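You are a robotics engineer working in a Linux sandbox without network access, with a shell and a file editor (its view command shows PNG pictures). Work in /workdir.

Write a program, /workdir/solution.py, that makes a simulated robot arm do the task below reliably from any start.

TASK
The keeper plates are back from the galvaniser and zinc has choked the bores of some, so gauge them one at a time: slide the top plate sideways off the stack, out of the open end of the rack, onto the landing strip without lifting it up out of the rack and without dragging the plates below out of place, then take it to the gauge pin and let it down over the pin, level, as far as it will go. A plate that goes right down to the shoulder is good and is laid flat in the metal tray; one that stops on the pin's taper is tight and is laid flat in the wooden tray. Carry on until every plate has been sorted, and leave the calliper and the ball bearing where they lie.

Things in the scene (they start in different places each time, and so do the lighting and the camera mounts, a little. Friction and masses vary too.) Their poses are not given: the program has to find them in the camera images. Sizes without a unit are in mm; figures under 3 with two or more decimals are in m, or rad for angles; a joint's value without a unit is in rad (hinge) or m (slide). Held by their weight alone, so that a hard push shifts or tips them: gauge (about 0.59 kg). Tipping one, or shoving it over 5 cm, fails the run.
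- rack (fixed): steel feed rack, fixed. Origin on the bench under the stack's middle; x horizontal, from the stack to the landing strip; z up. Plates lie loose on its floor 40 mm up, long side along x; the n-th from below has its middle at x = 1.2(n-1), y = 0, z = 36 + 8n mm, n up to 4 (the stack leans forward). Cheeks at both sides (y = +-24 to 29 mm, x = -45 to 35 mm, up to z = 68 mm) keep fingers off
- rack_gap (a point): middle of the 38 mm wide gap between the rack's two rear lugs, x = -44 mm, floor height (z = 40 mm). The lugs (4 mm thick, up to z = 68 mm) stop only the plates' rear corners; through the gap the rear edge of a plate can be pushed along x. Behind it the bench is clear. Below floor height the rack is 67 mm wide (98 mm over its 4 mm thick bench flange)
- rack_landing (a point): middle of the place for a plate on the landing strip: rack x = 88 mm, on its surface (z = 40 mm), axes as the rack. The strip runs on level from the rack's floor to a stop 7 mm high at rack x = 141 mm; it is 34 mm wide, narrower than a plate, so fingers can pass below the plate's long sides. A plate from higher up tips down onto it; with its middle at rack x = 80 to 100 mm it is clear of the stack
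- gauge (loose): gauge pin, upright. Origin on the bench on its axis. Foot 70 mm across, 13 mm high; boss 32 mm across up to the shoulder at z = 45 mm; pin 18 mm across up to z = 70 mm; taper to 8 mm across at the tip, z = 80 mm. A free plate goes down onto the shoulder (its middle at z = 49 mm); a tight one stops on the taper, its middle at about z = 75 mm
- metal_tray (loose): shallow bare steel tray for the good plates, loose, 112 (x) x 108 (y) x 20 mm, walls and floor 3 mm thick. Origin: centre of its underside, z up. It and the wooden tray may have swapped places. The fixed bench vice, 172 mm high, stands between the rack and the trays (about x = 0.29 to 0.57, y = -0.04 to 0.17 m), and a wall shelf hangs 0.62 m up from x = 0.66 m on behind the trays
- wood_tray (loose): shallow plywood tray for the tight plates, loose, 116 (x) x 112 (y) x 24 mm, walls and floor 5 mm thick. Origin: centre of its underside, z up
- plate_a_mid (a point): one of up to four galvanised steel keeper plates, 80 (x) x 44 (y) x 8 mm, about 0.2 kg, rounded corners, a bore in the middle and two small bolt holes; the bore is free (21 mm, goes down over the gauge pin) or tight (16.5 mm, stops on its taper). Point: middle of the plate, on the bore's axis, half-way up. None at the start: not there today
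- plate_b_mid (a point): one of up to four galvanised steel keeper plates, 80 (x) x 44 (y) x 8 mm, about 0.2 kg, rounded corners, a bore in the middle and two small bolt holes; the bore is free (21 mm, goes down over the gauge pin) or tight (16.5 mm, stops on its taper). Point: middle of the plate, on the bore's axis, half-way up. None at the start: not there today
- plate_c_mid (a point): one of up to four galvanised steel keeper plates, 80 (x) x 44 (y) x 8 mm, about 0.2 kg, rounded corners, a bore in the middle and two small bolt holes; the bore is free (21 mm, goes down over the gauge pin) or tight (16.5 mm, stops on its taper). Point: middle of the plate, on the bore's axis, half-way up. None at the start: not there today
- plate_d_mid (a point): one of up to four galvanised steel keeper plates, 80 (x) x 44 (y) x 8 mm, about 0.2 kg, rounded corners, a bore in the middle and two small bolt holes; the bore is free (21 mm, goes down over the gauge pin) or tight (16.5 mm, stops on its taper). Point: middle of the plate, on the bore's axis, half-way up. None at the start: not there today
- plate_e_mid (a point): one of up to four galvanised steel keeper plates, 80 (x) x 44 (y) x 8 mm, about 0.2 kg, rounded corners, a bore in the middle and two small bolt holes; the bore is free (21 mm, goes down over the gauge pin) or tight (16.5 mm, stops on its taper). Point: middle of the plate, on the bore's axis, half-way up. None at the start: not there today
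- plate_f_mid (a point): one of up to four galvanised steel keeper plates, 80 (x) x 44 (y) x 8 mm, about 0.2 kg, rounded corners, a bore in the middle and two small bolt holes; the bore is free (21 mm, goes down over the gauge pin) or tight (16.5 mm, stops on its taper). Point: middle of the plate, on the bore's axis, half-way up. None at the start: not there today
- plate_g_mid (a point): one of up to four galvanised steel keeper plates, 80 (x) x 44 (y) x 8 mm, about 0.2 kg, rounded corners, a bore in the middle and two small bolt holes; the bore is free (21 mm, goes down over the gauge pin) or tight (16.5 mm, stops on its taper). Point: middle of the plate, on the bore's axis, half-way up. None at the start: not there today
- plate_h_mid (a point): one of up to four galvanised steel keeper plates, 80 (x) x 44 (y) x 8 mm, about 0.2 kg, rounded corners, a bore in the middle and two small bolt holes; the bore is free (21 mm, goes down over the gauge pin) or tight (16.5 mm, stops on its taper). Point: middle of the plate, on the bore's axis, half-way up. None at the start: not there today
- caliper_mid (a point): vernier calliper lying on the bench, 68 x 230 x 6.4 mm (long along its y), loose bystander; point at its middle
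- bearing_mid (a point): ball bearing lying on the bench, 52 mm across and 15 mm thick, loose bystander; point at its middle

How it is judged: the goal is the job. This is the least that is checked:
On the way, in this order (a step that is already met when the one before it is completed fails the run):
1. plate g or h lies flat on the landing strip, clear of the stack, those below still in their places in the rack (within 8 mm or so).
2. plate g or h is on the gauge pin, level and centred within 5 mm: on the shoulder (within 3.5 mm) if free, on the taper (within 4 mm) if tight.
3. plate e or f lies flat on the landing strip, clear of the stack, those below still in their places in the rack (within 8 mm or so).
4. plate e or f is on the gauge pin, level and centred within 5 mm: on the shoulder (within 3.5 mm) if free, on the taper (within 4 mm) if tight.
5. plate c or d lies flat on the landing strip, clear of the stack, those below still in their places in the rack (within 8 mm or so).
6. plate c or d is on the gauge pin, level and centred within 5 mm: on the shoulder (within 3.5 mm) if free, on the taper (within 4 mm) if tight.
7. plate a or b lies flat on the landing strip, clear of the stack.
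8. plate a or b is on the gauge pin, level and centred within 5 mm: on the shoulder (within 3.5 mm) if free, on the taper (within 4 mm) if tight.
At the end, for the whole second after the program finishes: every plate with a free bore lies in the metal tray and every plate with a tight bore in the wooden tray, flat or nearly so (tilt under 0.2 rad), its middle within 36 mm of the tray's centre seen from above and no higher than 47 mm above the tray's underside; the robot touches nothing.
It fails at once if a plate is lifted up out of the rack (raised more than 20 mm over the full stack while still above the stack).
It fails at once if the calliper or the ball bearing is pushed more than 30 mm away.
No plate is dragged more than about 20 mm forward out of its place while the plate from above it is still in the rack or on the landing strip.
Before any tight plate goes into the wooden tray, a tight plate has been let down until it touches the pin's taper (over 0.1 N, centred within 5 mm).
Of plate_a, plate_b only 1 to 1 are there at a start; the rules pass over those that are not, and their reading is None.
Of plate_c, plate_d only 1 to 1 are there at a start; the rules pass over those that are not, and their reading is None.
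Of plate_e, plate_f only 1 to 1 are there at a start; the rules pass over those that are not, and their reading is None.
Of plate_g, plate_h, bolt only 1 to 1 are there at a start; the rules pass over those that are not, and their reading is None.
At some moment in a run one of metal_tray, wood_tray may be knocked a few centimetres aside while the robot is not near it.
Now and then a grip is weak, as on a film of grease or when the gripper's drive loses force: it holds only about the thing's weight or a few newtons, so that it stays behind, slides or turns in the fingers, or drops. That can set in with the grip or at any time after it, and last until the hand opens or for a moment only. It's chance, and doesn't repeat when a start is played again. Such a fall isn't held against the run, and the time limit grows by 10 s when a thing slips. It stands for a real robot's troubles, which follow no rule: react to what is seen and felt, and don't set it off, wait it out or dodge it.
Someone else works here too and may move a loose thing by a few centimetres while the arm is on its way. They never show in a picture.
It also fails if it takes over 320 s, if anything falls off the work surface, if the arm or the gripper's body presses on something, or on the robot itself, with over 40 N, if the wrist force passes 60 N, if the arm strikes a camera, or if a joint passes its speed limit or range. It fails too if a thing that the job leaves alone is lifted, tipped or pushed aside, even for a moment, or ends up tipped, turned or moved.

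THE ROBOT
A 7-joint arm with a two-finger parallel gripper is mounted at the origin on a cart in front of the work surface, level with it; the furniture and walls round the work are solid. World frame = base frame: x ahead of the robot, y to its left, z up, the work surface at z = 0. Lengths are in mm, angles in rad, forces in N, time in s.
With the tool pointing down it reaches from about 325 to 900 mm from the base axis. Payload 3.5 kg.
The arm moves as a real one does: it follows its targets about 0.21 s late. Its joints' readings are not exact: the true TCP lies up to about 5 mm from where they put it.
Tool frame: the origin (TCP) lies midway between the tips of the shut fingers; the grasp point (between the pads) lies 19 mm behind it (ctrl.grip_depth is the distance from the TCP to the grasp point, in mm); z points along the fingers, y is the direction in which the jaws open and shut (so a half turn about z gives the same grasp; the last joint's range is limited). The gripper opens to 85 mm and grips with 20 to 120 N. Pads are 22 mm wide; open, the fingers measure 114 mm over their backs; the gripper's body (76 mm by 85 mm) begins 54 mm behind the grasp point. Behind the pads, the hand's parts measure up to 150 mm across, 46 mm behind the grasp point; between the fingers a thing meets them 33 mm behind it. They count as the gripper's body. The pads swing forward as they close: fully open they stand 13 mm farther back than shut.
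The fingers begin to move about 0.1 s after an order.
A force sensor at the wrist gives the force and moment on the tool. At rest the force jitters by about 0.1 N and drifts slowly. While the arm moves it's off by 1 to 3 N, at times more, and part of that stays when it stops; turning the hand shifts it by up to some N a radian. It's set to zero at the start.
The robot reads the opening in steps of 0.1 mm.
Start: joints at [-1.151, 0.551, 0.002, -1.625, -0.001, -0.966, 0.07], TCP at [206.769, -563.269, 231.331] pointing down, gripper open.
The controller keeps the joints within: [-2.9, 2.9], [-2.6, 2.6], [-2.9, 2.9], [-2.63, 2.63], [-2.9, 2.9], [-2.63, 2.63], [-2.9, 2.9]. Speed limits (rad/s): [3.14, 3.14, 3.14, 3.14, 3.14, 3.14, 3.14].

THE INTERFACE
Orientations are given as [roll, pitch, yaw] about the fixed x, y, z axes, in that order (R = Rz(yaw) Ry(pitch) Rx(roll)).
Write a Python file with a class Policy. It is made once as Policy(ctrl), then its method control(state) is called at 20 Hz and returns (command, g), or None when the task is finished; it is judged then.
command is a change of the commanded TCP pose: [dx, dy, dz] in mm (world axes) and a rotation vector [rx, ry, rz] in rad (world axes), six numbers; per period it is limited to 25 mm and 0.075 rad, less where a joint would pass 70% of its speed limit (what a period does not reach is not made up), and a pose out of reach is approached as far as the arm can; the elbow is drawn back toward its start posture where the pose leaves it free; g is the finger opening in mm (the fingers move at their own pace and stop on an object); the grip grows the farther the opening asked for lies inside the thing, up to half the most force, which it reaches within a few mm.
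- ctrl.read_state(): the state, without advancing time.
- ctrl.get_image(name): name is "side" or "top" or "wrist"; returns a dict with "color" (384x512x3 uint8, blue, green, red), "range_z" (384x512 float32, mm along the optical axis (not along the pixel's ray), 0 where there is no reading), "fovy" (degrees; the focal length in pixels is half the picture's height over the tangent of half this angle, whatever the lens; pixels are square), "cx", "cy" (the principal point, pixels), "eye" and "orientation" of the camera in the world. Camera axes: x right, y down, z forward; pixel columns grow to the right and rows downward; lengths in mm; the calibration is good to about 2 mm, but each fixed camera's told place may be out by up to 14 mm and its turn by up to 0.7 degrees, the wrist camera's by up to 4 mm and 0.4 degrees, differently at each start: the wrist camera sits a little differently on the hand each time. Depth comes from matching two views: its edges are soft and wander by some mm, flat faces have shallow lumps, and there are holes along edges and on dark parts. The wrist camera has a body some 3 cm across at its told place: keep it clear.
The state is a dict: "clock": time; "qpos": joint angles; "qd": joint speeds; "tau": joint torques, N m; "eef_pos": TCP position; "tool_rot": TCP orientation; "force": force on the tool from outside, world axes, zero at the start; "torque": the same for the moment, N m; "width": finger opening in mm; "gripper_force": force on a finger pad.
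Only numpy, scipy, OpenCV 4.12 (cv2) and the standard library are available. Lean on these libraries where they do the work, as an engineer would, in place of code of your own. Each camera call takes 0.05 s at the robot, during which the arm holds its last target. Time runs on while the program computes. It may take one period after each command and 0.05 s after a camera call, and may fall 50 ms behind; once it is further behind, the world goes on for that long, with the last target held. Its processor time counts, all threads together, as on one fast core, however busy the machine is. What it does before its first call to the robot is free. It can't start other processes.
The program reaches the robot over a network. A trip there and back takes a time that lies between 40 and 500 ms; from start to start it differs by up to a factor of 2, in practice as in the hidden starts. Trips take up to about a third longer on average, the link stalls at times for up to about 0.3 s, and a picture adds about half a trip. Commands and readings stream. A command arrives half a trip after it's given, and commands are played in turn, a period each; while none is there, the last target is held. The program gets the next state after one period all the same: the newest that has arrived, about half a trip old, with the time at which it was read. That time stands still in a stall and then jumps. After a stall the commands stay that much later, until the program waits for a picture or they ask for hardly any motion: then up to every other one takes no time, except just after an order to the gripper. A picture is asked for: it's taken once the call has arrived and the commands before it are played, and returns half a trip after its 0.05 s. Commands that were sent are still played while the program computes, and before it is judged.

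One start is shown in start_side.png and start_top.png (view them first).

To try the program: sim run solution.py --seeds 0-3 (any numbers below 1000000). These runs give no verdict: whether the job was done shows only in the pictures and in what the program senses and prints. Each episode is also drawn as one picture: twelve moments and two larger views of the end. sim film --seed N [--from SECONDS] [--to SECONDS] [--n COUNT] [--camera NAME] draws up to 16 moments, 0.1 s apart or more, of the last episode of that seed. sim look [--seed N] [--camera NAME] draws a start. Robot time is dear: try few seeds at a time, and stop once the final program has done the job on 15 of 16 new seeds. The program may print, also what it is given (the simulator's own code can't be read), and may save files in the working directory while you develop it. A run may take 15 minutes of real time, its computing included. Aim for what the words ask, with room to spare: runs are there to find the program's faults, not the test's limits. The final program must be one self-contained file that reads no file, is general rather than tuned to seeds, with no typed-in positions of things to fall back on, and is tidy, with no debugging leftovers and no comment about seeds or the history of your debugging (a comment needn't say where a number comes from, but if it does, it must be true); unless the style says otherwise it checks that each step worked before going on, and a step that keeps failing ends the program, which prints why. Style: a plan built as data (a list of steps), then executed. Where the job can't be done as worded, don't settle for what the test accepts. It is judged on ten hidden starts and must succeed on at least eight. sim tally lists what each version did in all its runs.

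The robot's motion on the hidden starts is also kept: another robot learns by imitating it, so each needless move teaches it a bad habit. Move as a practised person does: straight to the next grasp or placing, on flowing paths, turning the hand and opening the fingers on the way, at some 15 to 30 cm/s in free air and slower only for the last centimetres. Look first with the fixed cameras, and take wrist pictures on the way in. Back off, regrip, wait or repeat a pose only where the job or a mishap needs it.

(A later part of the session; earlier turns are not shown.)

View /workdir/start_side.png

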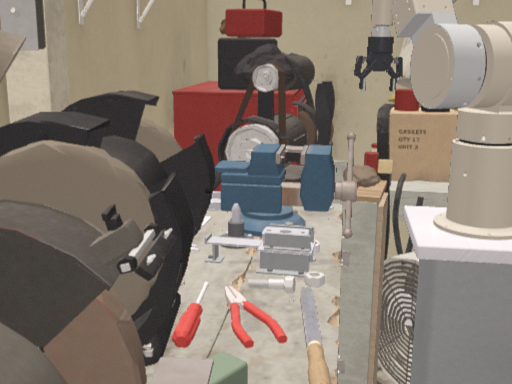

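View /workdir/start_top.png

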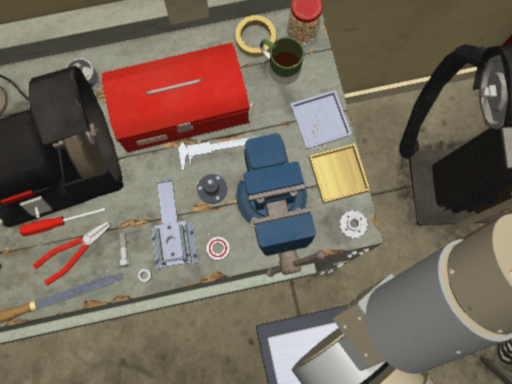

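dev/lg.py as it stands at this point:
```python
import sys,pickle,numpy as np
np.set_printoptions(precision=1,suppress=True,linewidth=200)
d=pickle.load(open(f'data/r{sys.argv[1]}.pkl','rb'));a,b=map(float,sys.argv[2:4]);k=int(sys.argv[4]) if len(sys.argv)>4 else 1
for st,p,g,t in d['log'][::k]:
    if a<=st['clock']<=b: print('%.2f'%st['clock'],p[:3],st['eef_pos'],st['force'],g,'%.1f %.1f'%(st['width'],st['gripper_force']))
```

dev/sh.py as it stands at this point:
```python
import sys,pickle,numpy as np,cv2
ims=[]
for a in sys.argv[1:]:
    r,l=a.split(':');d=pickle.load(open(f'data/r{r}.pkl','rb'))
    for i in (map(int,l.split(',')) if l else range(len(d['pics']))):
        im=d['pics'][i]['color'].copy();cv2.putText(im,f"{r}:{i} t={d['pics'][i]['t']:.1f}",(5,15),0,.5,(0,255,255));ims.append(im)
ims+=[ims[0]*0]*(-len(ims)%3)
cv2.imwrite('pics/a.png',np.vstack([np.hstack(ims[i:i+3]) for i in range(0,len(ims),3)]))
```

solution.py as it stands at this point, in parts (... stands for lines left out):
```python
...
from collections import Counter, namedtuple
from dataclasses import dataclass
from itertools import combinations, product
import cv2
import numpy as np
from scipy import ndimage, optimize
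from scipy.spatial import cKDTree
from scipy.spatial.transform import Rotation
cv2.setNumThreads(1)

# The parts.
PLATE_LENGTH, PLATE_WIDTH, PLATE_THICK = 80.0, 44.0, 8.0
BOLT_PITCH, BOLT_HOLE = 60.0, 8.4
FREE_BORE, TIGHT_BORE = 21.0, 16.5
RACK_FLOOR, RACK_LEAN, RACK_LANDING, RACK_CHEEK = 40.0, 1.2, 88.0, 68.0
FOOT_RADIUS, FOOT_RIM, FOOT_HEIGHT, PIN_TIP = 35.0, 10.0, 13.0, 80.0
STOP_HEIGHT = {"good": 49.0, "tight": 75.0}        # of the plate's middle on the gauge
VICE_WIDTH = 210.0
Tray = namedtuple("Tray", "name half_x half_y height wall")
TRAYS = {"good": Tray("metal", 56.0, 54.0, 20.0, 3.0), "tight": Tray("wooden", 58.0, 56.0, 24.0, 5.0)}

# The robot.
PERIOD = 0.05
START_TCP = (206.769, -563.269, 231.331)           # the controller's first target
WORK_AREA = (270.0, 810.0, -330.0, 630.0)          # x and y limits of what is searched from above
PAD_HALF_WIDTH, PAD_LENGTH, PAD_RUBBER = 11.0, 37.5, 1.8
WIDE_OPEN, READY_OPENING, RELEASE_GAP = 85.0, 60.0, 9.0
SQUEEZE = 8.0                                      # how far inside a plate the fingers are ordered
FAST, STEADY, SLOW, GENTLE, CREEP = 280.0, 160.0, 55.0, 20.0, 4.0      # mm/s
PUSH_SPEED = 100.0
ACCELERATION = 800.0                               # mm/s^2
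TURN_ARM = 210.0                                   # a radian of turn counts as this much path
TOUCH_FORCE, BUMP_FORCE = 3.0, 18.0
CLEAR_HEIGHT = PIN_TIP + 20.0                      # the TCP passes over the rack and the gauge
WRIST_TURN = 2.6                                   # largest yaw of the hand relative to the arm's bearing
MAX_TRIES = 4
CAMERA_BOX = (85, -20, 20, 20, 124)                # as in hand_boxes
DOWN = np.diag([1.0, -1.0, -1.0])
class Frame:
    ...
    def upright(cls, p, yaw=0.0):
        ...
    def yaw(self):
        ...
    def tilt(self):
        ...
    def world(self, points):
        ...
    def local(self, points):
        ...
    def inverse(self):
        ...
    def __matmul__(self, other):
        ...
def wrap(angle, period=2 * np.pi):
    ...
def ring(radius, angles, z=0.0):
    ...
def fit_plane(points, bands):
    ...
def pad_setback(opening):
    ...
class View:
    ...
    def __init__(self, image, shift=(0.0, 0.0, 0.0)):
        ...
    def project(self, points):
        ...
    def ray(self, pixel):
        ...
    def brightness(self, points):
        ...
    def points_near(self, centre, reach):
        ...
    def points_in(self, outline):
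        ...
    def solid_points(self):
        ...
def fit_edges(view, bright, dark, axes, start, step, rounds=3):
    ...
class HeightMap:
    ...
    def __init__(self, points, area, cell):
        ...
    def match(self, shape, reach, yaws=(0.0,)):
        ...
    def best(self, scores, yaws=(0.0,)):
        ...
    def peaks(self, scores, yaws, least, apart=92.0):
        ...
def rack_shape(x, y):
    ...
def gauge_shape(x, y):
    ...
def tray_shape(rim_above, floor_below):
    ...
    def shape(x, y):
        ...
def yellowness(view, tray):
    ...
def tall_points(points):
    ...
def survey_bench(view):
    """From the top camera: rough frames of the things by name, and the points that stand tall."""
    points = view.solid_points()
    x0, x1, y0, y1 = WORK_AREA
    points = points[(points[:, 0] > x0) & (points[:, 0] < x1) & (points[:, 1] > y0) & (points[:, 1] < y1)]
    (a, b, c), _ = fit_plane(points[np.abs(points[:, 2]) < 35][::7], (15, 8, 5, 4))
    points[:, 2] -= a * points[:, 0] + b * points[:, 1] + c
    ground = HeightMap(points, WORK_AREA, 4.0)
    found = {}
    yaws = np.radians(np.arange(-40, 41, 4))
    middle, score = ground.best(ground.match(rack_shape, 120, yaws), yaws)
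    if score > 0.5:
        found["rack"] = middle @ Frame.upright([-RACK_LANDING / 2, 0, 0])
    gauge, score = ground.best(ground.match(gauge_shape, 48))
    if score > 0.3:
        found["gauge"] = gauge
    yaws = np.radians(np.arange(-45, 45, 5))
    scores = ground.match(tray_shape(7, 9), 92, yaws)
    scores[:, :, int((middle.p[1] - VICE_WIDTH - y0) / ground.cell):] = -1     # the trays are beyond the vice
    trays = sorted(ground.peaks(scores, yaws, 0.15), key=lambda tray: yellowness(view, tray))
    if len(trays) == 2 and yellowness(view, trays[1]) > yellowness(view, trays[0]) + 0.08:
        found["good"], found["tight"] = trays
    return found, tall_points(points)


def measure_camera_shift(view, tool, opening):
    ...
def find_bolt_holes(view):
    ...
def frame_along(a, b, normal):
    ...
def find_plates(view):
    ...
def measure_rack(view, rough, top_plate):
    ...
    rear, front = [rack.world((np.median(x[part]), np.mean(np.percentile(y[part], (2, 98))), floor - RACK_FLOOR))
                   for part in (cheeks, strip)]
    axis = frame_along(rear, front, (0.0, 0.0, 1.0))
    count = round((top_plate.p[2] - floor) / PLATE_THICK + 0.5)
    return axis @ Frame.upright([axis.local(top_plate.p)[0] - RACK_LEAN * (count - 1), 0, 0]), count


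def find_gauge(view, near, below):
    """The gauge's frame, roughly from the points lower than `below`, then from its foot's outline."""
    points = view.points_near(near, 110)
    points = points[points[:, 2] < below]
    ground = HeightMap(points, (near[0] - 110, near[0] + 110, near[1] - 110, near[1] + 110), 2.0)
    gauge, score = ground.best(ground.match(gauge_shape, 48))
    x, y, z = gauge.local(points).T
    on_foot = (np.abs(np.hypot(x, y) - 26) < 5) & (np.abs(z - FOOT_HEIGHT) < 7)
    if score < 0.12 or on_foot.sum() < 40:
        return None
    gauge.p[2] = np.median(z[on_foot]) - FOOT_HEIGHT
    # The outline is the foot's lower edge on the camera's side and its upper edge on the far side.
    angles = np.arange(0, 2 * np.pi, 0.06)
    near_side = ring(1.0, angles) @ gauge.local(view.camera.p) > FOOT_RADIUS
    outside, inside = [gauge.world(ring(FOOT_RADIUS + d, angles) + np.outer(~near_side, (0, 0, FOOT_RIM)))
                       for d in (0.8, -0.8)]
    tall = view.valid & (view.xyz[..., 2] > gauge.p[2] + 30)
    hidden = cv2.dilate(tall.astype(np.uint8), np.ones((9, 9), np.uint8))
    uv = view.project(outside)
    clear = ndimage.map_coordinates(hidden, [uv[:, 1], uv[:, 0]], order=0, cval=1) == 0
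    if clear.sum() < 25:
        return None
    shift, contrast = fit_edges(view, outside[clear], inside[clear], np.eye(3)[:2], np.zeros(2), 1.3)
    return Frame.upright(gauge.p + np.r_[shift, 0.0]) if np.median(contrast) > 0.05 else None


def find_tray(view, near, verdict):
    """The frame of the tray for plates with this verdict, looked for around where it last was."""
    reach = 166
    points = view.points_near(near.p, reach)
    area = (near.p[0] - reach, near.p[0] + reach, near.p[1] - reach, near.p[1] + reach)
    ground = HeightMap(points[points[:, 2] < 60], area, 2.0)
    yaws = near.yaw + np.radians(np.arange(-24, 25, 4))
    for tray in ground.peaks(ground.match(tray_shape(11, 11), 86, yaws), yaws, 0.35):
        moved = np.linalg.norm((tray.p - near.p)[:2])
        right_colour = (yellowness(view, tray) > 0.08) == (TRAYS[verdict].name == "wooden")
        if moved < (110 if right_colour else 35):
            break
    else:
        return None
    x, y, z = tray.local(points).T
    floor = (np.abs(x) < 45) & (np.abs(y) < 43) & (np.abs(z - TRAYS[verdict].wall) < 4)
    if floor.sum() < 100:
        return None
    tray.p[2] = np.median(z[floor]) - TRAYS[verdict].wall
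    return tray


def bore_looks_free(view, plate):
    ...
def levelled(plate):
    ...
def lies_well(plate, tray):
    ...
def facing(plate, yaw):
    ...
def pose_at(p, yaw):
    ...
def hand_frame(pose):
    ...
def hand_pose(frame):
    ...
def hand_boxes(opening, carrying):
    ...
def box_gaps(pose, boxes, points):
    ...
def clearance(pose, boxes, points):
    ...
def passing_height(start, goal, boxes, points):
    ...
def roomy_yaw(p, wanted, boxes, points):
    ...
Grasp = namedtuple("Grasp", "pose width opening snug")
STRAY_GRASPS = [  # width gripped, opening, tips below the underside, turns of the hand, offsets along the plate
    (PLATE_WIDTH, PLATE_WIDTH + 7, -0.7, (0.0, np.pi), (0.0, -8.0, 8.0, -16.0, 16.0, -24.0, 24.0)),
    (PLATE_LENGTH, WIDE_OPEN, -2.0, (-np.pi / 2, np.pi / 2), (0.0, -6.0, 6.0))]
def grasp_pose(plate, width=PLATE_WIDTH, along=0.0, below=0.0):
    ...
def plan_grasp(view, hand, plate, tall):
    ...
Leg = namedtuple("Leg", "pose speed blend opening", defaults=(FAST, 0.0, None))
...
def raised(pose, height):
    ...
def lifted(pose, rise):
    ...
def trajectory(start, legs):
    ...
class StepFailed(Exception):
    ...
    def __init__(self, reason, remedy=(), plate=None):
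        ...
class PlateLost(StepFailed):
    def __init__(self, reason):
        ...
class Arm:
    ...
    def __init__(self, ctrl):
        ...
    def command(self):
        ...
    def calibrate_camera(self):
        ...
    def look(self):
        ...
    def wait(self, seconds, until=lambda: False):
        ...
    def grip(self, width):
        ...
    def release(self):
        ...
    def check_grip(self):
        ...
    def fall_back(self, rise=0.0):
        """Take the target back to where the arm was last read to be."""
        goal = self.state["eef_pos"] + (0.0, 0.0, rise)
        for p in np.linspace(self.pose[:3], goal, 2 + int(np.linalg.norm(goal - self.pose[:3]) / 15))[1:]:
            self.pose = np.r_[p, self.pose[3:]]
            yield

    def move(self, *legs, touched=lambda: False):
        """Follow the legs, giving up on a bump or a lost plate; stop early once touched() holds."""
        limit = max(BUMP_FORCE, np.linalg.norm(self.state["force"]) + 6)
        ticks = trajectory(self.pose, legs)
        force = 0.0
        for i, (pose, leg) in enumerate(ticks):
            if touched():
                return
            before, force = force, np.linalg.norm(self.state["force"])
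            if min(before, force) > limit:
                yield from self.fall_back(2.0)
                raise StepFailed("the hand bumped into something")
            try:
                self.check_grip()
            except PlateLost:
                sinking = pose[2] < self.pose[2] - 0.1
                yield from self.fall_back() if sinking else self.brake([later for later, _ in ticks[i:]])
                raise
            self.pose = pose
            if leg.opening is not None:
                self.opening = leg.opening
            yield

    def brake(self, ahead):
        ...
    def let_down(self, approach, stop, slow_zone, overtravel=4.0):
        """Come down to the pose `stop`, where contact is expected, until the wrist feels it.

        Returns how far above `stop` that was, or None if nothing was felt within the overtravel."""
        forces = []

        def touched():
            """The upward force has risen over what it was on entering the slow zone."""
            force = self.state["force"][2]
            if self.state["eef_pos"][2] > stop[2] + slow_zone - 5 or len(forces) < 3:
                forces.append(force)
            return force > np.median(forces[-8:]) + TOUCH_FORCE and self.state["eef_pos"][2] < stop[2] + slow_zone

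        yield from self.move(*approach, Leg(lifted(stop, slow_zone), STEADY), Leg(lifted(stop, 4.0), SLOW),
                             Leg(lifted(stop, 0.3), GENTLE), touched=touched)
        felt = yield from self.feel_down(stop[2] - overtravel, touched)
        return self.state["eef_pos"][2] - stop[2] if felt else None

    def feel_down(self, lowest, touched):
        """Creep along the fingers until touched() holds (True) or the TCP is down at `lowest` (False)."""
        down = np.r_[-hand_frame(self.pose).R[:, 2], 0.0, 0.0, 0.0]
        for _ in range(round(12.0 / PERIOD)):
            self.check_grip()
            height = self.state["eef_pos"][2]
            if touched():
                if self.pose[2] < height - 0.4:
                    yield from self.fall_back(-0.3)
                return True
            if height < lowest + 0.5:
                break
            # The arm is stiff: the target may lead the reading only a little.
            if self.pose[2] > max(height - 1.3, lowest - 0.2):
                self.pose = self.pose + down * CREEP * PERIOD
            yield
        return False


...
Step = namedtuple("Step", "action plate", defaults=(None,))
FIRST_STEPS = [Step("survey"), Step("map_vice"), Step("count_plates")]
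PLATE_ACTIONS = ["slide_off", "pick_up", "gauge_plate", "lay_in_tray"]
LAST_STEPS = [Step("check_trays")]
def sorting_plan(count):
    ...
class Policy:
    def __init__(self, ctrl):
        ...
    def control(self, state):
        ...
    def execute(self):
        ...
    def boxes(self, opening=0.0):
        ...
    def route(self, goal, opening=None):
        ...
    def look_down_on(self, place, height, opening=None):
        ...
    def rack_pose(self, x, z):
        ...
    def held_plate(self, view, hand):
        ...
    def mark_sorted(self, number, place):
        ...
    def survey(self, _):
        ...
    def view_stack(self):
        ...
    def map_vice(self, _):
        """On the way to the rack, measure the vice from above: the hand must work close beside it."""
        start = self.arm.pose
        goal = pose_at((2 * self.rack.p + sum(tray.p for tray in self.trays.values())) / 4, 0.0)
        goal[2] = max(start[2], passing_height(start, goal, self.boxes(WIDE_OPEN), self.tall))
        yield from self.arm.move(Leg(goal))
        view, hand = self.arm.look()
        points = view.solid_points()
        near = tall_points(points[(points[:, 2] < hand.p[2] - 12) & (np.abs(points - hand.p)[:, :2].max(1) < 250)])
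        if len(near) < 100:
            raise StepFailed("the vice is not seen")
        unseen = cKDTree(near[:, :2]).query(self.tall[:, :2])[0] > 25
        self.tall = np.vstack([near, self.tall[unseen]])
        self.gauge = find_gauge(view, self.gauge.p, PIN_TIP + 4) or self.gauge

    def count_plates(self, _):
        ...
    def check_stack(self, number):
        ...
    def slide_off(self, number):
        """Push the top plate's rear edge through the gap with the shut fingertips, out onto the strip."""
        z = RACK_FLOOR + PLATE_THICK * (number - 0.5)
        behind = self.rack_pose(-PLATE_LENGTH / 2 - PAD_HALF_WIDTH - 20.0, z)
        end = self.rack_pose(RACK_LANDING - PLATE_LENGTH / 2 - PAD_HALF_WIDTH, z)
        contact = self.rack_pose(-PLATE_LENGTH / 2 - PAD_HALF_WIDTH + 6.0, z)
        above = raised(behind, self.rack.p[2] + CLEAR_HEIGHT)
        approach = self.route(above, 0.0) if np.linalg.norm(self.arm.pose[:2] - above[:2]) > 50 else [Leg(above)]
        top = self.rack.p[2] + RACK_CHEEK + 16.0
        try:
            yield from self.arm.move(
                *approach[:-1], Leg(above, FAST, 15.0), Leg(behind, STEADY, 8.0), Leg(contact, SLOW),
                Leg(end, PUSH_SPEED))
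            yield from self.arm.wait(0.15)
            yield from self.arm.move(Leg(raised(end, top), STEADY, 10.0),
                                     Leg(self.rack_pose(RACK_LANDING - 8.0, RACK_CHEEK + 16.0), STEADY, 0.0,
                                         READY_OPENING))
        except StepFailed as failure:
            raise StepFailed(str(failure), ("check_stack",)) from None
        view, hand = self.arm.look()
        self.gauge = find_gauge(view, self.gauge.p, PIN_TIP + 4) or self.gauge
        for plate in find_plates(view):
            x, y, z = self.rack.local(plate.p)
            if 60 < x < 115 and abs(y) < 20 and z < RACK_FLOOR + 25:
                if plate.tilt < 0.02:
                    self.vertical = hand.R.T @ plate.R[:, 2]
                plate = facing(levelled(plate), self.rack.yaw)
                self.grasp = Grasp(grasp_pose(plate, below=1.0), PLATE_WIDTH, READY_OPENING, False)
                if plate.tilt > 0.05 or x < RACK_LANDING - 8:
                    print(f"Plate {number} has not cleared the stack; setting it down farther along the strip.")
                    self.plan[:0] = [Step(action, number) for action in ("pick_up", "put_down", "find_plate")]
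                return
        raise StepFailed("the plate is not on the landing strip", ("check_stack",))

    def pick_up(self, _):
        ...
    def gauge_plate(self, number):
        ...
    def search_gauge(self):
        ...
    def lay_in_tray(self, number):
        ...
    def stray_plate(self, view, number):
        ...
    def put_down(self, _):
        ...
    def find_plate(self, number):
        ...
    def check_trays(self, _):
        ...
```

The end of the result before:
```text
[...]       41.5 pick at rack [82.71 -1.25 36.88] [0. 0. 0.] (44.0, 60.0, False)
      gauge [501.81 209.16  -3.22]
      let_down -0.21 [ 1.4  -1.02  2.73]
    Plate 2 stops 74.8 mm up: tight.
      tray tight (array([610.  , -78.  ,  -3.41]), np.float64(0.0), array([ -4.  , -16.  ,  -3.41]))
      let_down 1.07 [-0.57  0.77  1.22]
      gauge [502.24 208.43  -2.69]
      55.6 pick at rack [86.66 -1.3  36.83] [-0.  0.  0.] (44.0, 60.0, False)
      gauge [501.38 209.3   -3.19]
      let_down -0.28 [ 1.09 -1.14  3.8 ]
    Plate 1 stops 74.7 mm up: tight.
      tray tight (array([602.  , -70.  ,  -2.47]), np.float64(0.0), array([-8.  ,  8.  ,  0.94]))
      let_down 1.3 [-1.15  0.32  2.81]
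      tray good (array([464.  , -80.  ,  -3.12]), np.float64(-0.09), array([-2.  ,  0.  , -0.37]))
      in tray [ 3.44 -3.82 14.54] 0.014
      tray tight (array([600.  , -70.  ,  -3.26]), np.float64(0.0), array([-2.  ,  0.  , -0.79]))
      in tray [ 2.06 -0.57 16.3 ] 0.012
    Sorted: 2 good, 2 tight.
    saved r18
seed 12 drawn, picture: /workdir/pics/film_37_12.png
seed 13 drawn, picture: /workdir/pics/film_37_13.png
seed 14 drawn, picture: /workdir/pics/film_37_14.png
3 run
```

```bash
cd /workdir; python3 dev/lg.py 18 10.6 13.2; python3 dev/sh.py 18:5,6,7
```

View /workdir/pics/a.png

```text
10.63 [502.4 208.4  98.2] [496.1 241.  100.9] [-0.2  0.  -1.2] 36.0 42.1 62.4
10.68 [502.4 208.4  97.2] [497.7 233.2 101. ] [ 0.7 -0.3 -2.3] 36.0 42.1 62.4
10.72 [502.4 208.6  96. ] [499.3 225.2 101.1] [ 1.  -0.2 -2.6] 36.0 42.1 62.4
10.93 [502.3 208.8  93.4] [502.6 210.   99.8] [ 0.6  0.5 -1.4] 36.0 42.1 62.4
10.98 [502.1 209.2  88.8] [502.6 209.6  99.1] [ 0.5  0.8 -1.8] 36.0 42.1 62.4
11.03 [501.9 209.6  83.4] [502.5 209.5  98.4] [ 0.4  0.7 -1.9] 36.0 42.1 62.4
11.08 [501.9 209.6  79.7] [502.5 209.5  97.9] [ 0.1  0.2 -0.9] 36.0 43.2 30.7
11.13 [501.9 209.6  77. ] [502.7 209.8  97. ] [-0.   0.6 -0.8] 36.0 43.6 13.6
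11.18 [501.9 209.6  74.4] [503.  210.1  95.6] [ 0.2  0.2 -0.5] 36.0 43.6 13.0
11.23 [501.9 209.6  71.7] [503.  210.2  92.3] [ 0.4  0.6 -2.9] 36.0 41.1 62.6
11.28 [501.9 209.6  69. ] [502.5 210.1  88.3] [ 0.5 -0.1 -1.6] 36.0 41.1 61.7
11.33 [501.9 209.6  66.4] [501.9 209.8  84.1] [ 0.5  0.2 -1.4] 36.0 41.1 61.7
11.38 [501.9 209.6  63.7] [501.5 209.7  81. ] [-0.1 -0.1 -1.8] 36.0 41.1 61.7
11.43 [501.9 209.6  61.1] [501.4 209.7  77.7] [ 0.4  0.6 -1.7] 36.0 41.1 61.7
11.48 [501.9 209.6  58.4] [501.5 209.7  74.5] [-0.   0.1 -1.9] 36.0 41.1 61.7
11.53 [501.9 209.6  55.7] [501.7 209.7  72.1] [-0.5 -0.1 -1.4] 36.0 41.1 61.7
11.58 [501.9 209.6  53.1] [501.9 209.8  69.7] [ 0.7  0.6 -1.9] 36.0 41.1 61.7
11.63 [501.9 209.6  50.4] [502.  209.8  67.2] [ 0.7  0.5 -1.4] 36.0 41.1 61.7
11.68 [501.9 209.6  47.7] [502.  209.8  64.6] [ 0.3  0.2 -1.5] 36.0 41.1 61.7
11.72 [501.9 209.6  45.2] [502.  209.8  62.4] [ 0.3  0.  -1.8] 36.0 41.1 61.7
11.78 [501.9 209.6  43.4] [502.  209.8  59.8] [ 0.1 -0.4 -2.1] 36.0 41.1 61.7
11.82 [501.9 209.6  42.5] [502.  209.8  57.1] [ 0.5  0.2 -2. ] 36.0 41.1 61.7
11.88 [501.9 209.6  41.5] [502.  209.8  54. ] [ 0.3  1.1 -2.3] 36.0 41.1 61.7
11.93 [501.9 209.6  40.8] [502.  209.8  51.8] [ 0.3  0.7 -2.1] 36.0 41.1 61.7
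11.97 [501.9 209.6  40.3] [501.9 209.7  49.2] [ 0.3  0.1 -2.2] 36.0 41.1 61.7
12.03 [501.9 209.6  39.8] [501.7 209.7  46.4] [-0.1  0.3 -1.8] 36.0 41.1 61.7
12.07 [501.7 209.6  45. ] [501.7 209.6  45.3] [-5.   1.8 22.7] 36.0 41.1 64.8
12.12 [501.7 209.6  46.3] [502.2 209.6  45.2] [-4.5  1.9 26.8] 36.0 41.1 65.3
12.18 [501.7 209.6  48.6] [502.2 209.6  45.1] [-7.2  2.3 37.8] 36.0 41.1 67.1
12.23 [502.2 209.6  47. ] [502.2 209.6  45. ] [-9.   2.5 45.1] 36.0 41.1 68.0
12.28 [502.2 209.6  48.3] [502.3 209.6  45.1] [-8.9  2.  42.2] 36.0 41.1 67.8
12.32 [502.2 209.6  50.6] [502.2 209.6  45.2] [-6.4  1.4 30.8] 36.0 41.1 66.4
12.38 [502.2 209.6  55.1] [502.2 209.6  45.4] [-1.7  0.8  9.9] 36.0 41.1 63.6
12.43 [502.2 209.6  61.3] [502.1 209.6  45.6] [ 0.9  0.3 -1.4] 36.0 41.1 61.9
12.47 [502.2 209.6  69.2] [501.7 209.5  45.7] [ 0.2  0.3 -1.9] 36.0 41.1 61.7
12.53 [502.2 209.6  78.5] [501.2 209.3  46.4] [ 0.4  0.  -2.2] 36.0 41.1 61.7
12.58 [502.2 209.6  86.3] [501.  209.2  47.8] [ 0.6  0.2 -2.4] 36.0 41.1 61.7
12.62 [502.2 209.6  92.4] [501.  209.   49.9] [-0.1  0.1 -1.9] 36.0 41.1 61.7
12.68 [502.2 209.6  96.6] [501. 209.  54.] [ 0.3  0.3 -1.9] 36.0 41.1 61.7
12.73 [502.2 209.6  99. ] [501.2 209.   60.8] [ 0.7  1.5 -3.1] 36.0 41.1 61.7
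12.78 [502.1 209.5 100. ] [501.7 209.2  68.3] [ 0.6  1.2 -1.4] 36.0 41.1 61.8
12.82 [501.9 209.3  99.4] [502.4 209.5  75. ] [ 1.   1.  -1.3] 36.0 41.1 61.8
12.88 [501.9 209.3  97.7] [503.2 209.9  83.9] [ 1.1  1.3 -1.6] 36.0 41.1 61.8
12.93 [501.9 209.3  96.8] [503.6 210.1  90. ] [-0.3  0.6 -1.2] 36.0 41.1 61.8
12.98 [501.9 209.3  98.1] [503.6 210.2  94.4] [-0.2  1.2 -0.6] 36.0 41.1 61.8
13.18 [501.9 209.3 100.4] [501.9 209.4  97.3] [-0.1  0.7 -2. ] 36.0 41.1 61.8
```

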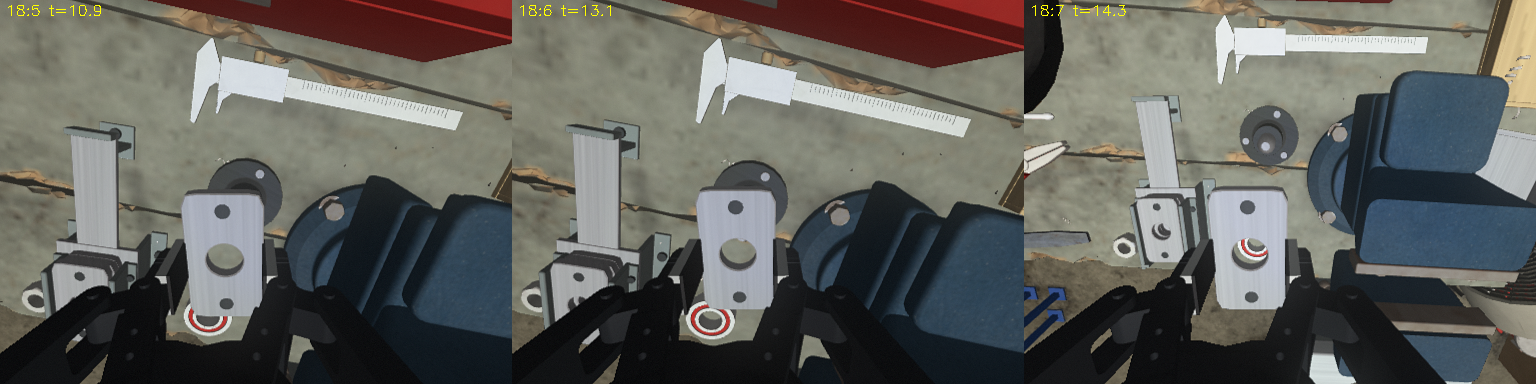

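```bash
cd /workdir; python3 - <<'E'
s=open('solution.py').read()
def R(a,b):
    global s
    assert s.count(a)==1,a
    s=s.replace(a,b)
def RB(a,b,new):
    global s
    i=s.index(a);j=s.index(b,i);s=s[:i]+new+s[j:]
RB("    def move(self","            try:\n                self.check_grip()",'''    def move(self, *legs, until=lambda: False):
        """Follow the legs, giving up on a bump or a lost plate; stop early once until() holds."""
        ticks = trajectory(self.pose, legs)
        pressed = 0
        for i, (pose, leg) in enumerate(ticks):
            if until():
                return
            force, step = self.state["force"], (pose - self.pose)[:3]
            leaving = force @ step > 0.5 * np.linalg.norm(force) * np.linalg.norm(step)
            pressed = pressed + 1 if np.linalg.norm(force) > BUMP_FORCE and not leaving else 0
            if pressed > 1:
                yield from self.fall_back(2.0)
                raise StepFailed("the hand bumped into something")
''')
RB("        forces = []\n","    def feel_down",'''        forces, width, grip = [], self.state["width"], self.state["gripper_force"]

        def slipped():
            return abs(self.state["width"] - width) > 0.5 or self.state["gripper_force"] < 0.6 * grip

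        def touched():
            """The upward force has risen over what it was on entering the slow zone."""
            force, height = self.state["force"][2], self.state["eef_pos"][2] - stop[2]
            if height > slow_zone - 5 or len(forces) < 3:
                forces.append(force)
            return height < slow_zone and force > np.median(forces[-8:]) + TOUCH_FORCE

        yield from self.move(*approach, Leg(lifted(stop, slow_zone), STEADY), Leg(lifted(stop, 5.0), SLOW),
                             Leg(lifted(stop, 0.5), GENTLE), until=lambda: touched() or slipped())
        if slipped() and not touched():
            yield from self.fall_back()
            yield from self.wait(0.3)
            self.check_grip()
            raise StepFailed("the plate has shifted in the fingers")
        felt = yield from self.feel_down(stop[2] - overtravel, touched)
        return self.state["eef_pos"][2] - stop[2] if felt else None

''')
open('solution.py','w').write(s)
E
sed -e 's/^    if score < 0.12 or/    print("   rough",gauge.p,round(score,2),on_foot.sum())\n&/' -e 's/^    if clear.sum() < 25/    print("   clear",clear.sum())\n&/' -e 's/^    return Frame.upright(gauge.p + np.r_/    print("   fine",shift,np.percentile(contrast,[25,50,75]))\n&/' solution.py > dev/sdbg.py
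python3 - <<'E'
import pickle,sys;sys.path.insert(0,'dev')
from sdbg import *
np.set_printoptions(precision=2,suppress=True,linewidth=200)
d=pickle.load(open(f'data/r18.pkl','rb'))
for i in (5,6): g=find_gauge(View(d['pics'][i],d['shift']),np.array([501.86,209.3,-3.2]),84)
E
cat solution.py dev/hook.py > dev/run.py; cat >> dev/run.py <<'E'
_ld2=Arm.let_down
def ld2(s,ap,stop,zone,*a):
    if stop[1]>150:
        p=lifted(stop,zone-5-2.5)
        yield from s.move(Leg(lifted(p,12),STEADY),Leg(p,SLOW)); yield from s.wait(.7); s.look(); print('  PIC',len(s.ctrl.pics)-1,s.state['force'])
        yield from s.move(Leg(lifted(p,12))); raise KeyError
Arm.let_down=ld2
E
sim run dev/run.py --seeds 12-15 | grep -e seed -e PIC -e saved -e hold
```

```text
   rough [501.86 209.3    0.  ] 0.37 1048
   clear 61
   fine [0. 0.] [0.22 0.36 0.41]
   rough [467.86 121.3    0.  ] 0.31 392
   clear 31
   fine [1.16 3.9 ] [-0.01  0.    0.2 ]
seed 12: ran (14.8 s, 0.25 s of it while the program computed)
      hold [-0.03  0.06  6.25] -0.001 0.003 F 61.6 42.12 yaw 0.6
      PIC 6 [-0.53  0.21 -1.57]
    saved r21
seed 13: ran (15.08 s, 0.25 s of it while the program computed)
      hold [-0.28 -0.2   5.8 ] 0.0 0.011 F 61.0 42.12 yaw 1.5
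      PIC 6 [ 0.64 -0.32 -1.12]
    saved r22
seed 14: ran (13.97 s, 0.25 s of it while the program computed)
      hold [0.02 0.1  6.25] 0.0 0.003 F 62.9 42.12 yaw 0.25
      PIC 6 [ 0.12  0.06 -2.1 ]
    saved r20
seed 15: ran (14.33 s, 0.26 s of it while the program computed)
      hold [-1.31  0.13  6.33] 0.0 0.007 F 60.9 42.12 yaw 0.39
      PIC 6 [-0.36 -0.16 -1.09]
    saved r23
seed 12 drawn, picture: /workdir/pics/film_41_12.png
seed 13 drawn, picture: /workdir/pics/film_41_13.png
seed 14 drawn, picture: /workdir/pics/film_41_14.png
seed 15 drawn, picture: /workdir/pics/film_41_15.png
```

```bash
cd /workdir; python3 - <<'E'
import pickle
from solution import *
np.set_printoptions(precision=2,suppress=True,linewidth=220)
ims=[]
for r in (21,22,20,23):
    d=pickle.load(open(f'data/r{r}.pkl','rb'));v=View(d['pics'][6],d['shift']);M=Frame(*d['mount']);h=v.camera@M.inverse()@Frame(np.zeros(3),DOWN)
    p=facing(min(find_plates(v),key=lambda p:np.linalg.norm(p.p-h.p)),h.yaw);c=d['log'][-1]
    v5=View(d['pics'][5],d['shift']);g=find_gauge(v5,h.p*[1,1,0],84);g6=find_gauge(v,h.p*[1,1,0],60)
    z=g.p[2]+80-p.p[2];print(r,'plate',p.p,'gauge C',g.p,'now',g6 and g6.p,'tip z in plate',z,h.yaw)
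    a,b=(np.mgrid[:500,:500]-250)*-.06
    im=cv2.remap(v.color,*[x.astype('f') for x in np.moveaxis(v.project(p.world(np.stack([a,b,a*0+z],-1))),-1,0)],cv2.INTER_CUBIC)
    cv2.circle(im,(250,250),int(4/.06),(0,0,255),1);ims.append(im)
cv2.imwrite('pics/a.png',np.hstack(ims))
E
```

View /workdir/pics/a.png

```text
21 plate [470.93 203.59  78.62] gauge C [470.87 202.55  -2.95] now [470.84 202.55  -2.92] tip z in plate -1.5643811409540405 0.600024835846728
22 plate [424.53 192.55  79.44] gauge C [425.93 192.26  -2.19] now [425.79 191.99  -1.78] tip z in plate -1.6299428933883462 1.4980709300116406
20 plate [501.9  210.24  78.33] gauge C [501.94 209.43  -3.19] now [482.09 121.75   4.32] tip z in plate -1.5271239422098546 0.2492680331000047
23 plate [494.09 201.02  78.49] gauge C [493.66 199.68  -3.08] now [493.66 200.55  -2.93] tip z in plate -1.5682216270919582 0.391130072201264
```

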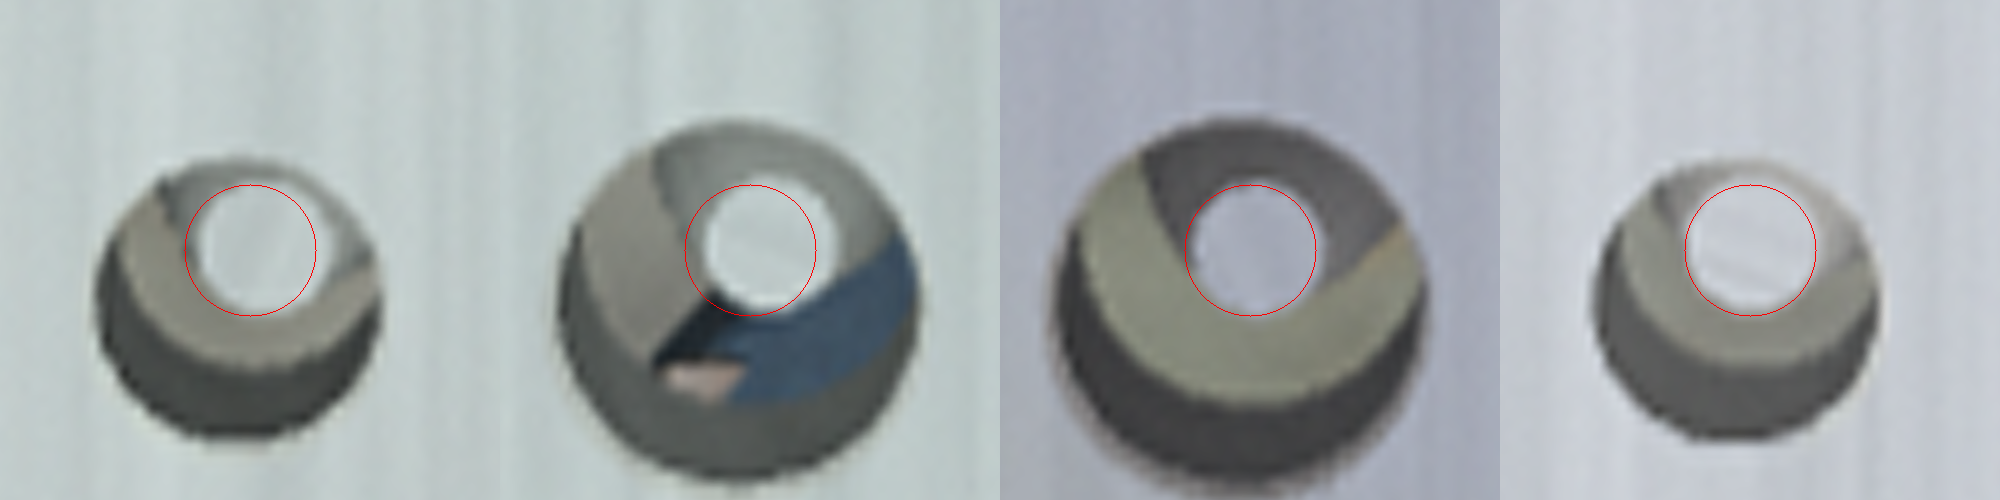

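```bash
cd /workdir; python3 - <<'E'
s=open('solution.py').read()
def R(a,b):
    global s
    assert s.count(a)==1,a
    s=s.replace(a,b)
def RB(a,b,new):
    global s
    i=s.index(a);j=s.index(b,i);s=s[:i]+new+s[j:]
RB("def find_gauge(","def find_tray(",'''def find_gauge(view, near):
    """The gauge's frame, looked for around where it last was: roughly by its heights, then by its outline."""
    points = view.points_near(near, 110)
    points = points[points[:, 2] < PIN_TIP + 4]
    ground = HeightMap(points, (near[0] - 110, near[0] + 110, near[1] - 110, near[1] + 110), 2.0)
    matches = ground.peaks(ground.match(gauge_shape, 48), (0.0,), 0.15, apart=45.0)
    rough = min(matches, key=lambda frame: np.linalg.norm((frame.p - near)[:2]), default=None)
    if rough is None or np.linalg.norm((rough.p - near)[:2]) > 62:
        return None
    x, y, z = rough.local(points).T
    on_foot = (np.abs(np.hypot(x, y) - 26) < 5) & (np.abs(z - FOOT_HEIGHT) < 7)
    if on_foot.sum() < 40:
        return None
    rough.p[2] = np.median(z[on_foot]) - FOOT_HEIGHT
    # The outline is the foot's lower edge on the camera's side and its rim on the far side.
    angles = np.arange(0, 2 * np.pi, 0.06)
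    near_side = ring(1.0, angles) @ rough.local(view.camera.p) > FOOT_OUTLINE
    outside, inside = [rough.world(ring(FOOT_OUTLINE + d, angles) + np.outer(~near_side, (0, 0, FOOT_RIM)))
                       for d in (0.8, -0.8)]
    tall = view.valid & (view.xyz[..., 2] > rough.p[2] + 30)
    hidden = cv2.dilate(tall.astype(np.uint8), np.ones((9, 9), np.uint8))
    uv = view.project(outside)
    clear = ndimage.map_coordinates(hidden, [uv[:, 1], uv[:, 0]], order=0, cval=1) == 0
    if clear.sum() < 30:
        return None
    shift, contrast = fit_edges(view, outside[clear], inside[clear], np.eye(3)[:2], np.zeros(2), 1.3)
    return Frame.upright(rough.p + np.r_[shift, 0.0]) if np.median(contrast) > 0.08 else None


''')
s=s.replace(", PIN_TIP + 4)",")")
R("FOOT_RADIUS, FOOT_RIM, FOOT_HEIGHT, PIN_TIP = 35.0, 10.0, 13.0, 80.0","FOOT_RIM, FOOT_HEIGHT, PIN_TIP = 10.0, 13.0, 80.0\nFOOT_OUTLINE = 34.5                                # radius of the gauge's foot as it shows in a picture")
R("tray_shape(7, 9), 92, yaws)","tray_shape(7, 9), 92, yaws)")
R("ground.peaks(scores, yaws, 0.15)","ground.peaks(scores, yaws, 0.22)")
open('solution.py','w').write(s)
E
python3 - <<'E'
import pickle
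from solution import *
np.set_printoptions(precision=2,suppress=True,linewidth=220)
for r,near,idx in ((18,(502,209),(2,4,5,6,7)),(21,(471,203),(2,4,5)),(22,(426,192),(2,4,5)),(20,(502,209),(4,5,6)),(23,(494,200),(2,4,5))):
    d=pickle.load(open(f'data/r{r}.pkl','rb'));print(r,[(g:=find_gauge(View(d['pics'][i],d['shift']),np.array([*near,0.]))) and g.p for i in idx])
E
awk 'length>120{print FILENAME": "FNR}' solution.py; sim run solution.py --seeds 100-103
```

```text
18 [array([503.16, 209.84,  -3.58]), array([502.87, 209.  ,  -2.82]), array([502.43, 209.14,  -3.18]), array([502.43, 209.14,  -3.16]), array([503.42, 208.57,  -3.27])]
21 [array([471.99, 203.  ,  -3.08]), array([471.99, 202.01,  -2.63]), array([471.43, 202.71,  -2.92])]
22 [array([426.99, 190.29,  -2.24]), array([426.72, 190.87,  -1.1 ]), array([426.14, 192.84,  -2.08])]
20 [array([503.01, 209.14,  -2.77]), array([502.43, 209.29,  -3.18]), None]
23 [array([494.14, 203.01,  -3.63]), array([496.02, 200.  ,  -2.9 ]), array([494.29, 199.57,  -3.13])]
seed 100: ran (64.48 s, 0.46 s of it while the program computed)
  peaks (forces smoothed over 0.04 s; joint_speed as a share of its limit): {'wrist_N': 10.8, 'joint_speed': 0.23}; upsets: ['wood_tray knocked at 8.1 s']
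  printed:
    4 plates in the rack.
    Plate 4 stops 74.5 mm up: tight.
    Plate 3 stops 48.9 mm up: good.
    Plate 2 stops 48.8 mm up: good.
    Plate 1 stops 74.3 mm up: tight.
    Sorted: 2 good, 2 tight.
seed 101: ran (51.78 s, 0.32 s of it while the program computed)
  peaks (forces smoothed over 0.04 s; joint_speed as a share of its limit): {'wrist_N': 12.82, 'joint_speed': 0.2}; upsets: ['metal_tray knocked at 30.5 s']
  printed:
    3 plates in the rack.
    Plate 3 stops 48.9 mm up: good.
    Plate 2 stops 48.6 mm up: good.
    Plate 1 stops 48.7 mm up: good.
    Sorted: 3 good, 0 tight.
seed 102: ran (50.1 s, 0.47 s of it while the program computed)
  peaks (forces smoothed over 0.04 s; joint_speed as a share of its limit): {'wrist_N': 12.37, 'joint_speed': 0.29}; upsets: ['gauge was moved 26 mm at 4.4 s', 'wood_tray knocked at 10.8 s']
  printed:
    3 plates in the rack.
    Plate 3 stops 49.1 mm up: good.
    Plate 2 stops 48.9 mm up: good.
    Plate 1 stops 74.5 mm up: tight.
    Sorted: 2 good, 1 tight.
seed 103: ran (58.57 s, 0.49 s of it while the program computed)
  peaks (forces smoothed over 0.04 s; joint_speed as a share of its limit): {'wrist_N': 16.18, 'joint_speed': 0.4}; upsets: ['gauge was moved 18 mm at 4.0 s', 'wood_tray knocked at 23.4 s']
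  printed:
    3 plates in the rack.
    Plate 3 stops 48.6 mm up: good.
    Plate 2 stops 48.7 mm up: good.
    Plate 1 stops 74.3 mm up: tight.
    Sorted: 2 good, 1 tight.
seed 100 drawn, picture: /workdir/pics/film_45_100.png
seed 101 drawn, picture: /workdir/pics/film_45_101.png
seed 102 drawn, picture: /workdir/pics/film_45_102.png
seed 103 drawn, picture: /workdir/pics/film_45_103.png
4 run
```

View /workdir/pics/film_45_103.png

```bash
cd /workdir; sim run solution.py --seeds 104-109 | grep -v drawn
```

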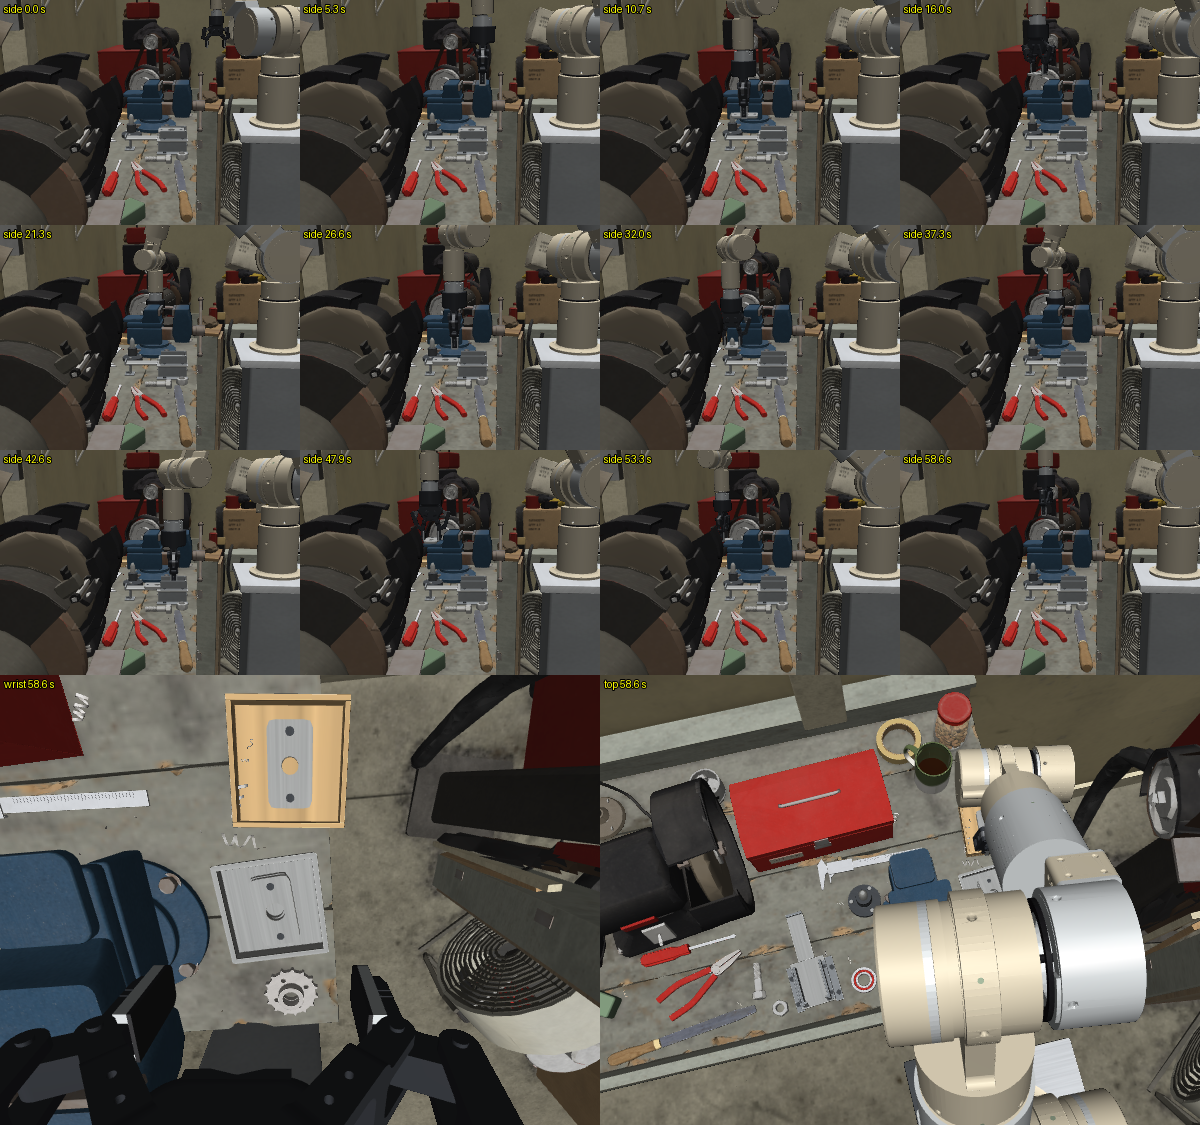

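```text
seed 104: ran (61.63 s, 0.24 s of it while the program computed)
  peaks (forces smoothed over 0.04 s; joint_speed as a share of its limit): {'wrist_N': 18.07, 'joint_speed': 0.33}; upsets: ['metal_tray knocked at 29.1 s']
  printed:
    4 plates in the rack.
    Plate 4 stops 74.9 mm up: tight.
    Plate 3 stops 74.7 mm up: tight.
    Plate 2 stops 74.7 mm up: tight.
    Plate 1 stops 74.7 mm up: tight.
    Sorted: 0 good, 4 tight.
seed 105: ran (49.71 s, 0.31 s of it while the program computed)
  peaks (forces smoothed over 0.04 s; joint_speed as a share of its limit): {'wrist_N': 10.1, 'joint_speed': 0.23}; upsets: ['gauge was moved 29 mm at 6.6 s', 'metal_tray knocked at 29.2 s']
  printed:
    3 plates in the rack.
    Plate 3 stops 48.9 mm up: good.
    Plate 2 stops 74.3 mm up: tight.
    Plate 1 stops 74.4 mm up: tight.
    Sorted: 1 good, 2 tight.
seed 106: ran (52.56 s, 0.22 s of it while the program computed)
  peaks (forces smoothed over 0.04 s; joint_speed as a share of its limit): {'wrist_N': 10.09, 'joint_speed': 0.21}; upsets: ['metal_tray knocked at 45.1 s']
  printed:
    3 plates in the rack.
    Plate 3 stops 74.4 mm up: tight.
    16.2 s, lay_in_tray (plate 3): the plate hangs badly in the hand.
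    28.4 s, lay_in_tray (plate 3): the plate hangs badly in the hand.
    39.9 s, lay_in_tray (plate 3): the plate hangs badly in the hand.
    Giving up: lay_in_tray (plate 3) failed 4 times; last, the plate hangs badly in the hand.
seed 107: ran (66.06 s, 0.47 s of it while the program computed)
  peaks (forces smoothed over 0.04 s; joint_speed as a share of its limit): {'wrist_N': 11.83, 'joint_speed': 0.35}; upsets: ['metal_tray knocked at 51.4 s']
  printed:
    4 plates in the rack.
    Plate 4 stops 48.5 mm up: good.
    Plate 3 stops 74.1 mm up: tight.
    Plate 2 stops 73.9 mm up: tight.
    Plate 1 stops 48.6 mm up: good.
    Sorted: 2 good, 2 tight.
seed 108: ran (64.91 s, 0.33 s of it while the program computed)
  peaks (forces smoothed over 0.04 s; joint_speed as a share of its limit): {'wrist_N': 10.03, 'joint_speed': 0.32}; upsets: ['gauge was moved 27 mm at 3.9 s', 'metal_tray knocked at 54.0 s']
  printed:
    4 plates in the rack.
    Plate 4 stops 48.9 mm up: good.
    Plate 3 stops 74.4 mm up: tight.
    Plate 2 stops 74.5 mm up: tight.
    Plate 1 stops 74.4 mm up: tight.
    Sorted: 1 good, 3 tight.
seed 109: ran (52.6 s, 0.31 s of it while the program computed)
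  peaks (forces smoothed over 0.04 s; joint_speed as a share of its limit): {'wrist_N': 11.79, 'joint_speed': 0.27}
  printed:
    3 plates in the rack.
    Plate 3 stops 48.1 mm up: good.
    Plate 2 stops 48.1 mm up: good.
    Plate 1 stops 48.1 mm up: good.
    Sorted: 3 good, 0 tight.
6 run
```

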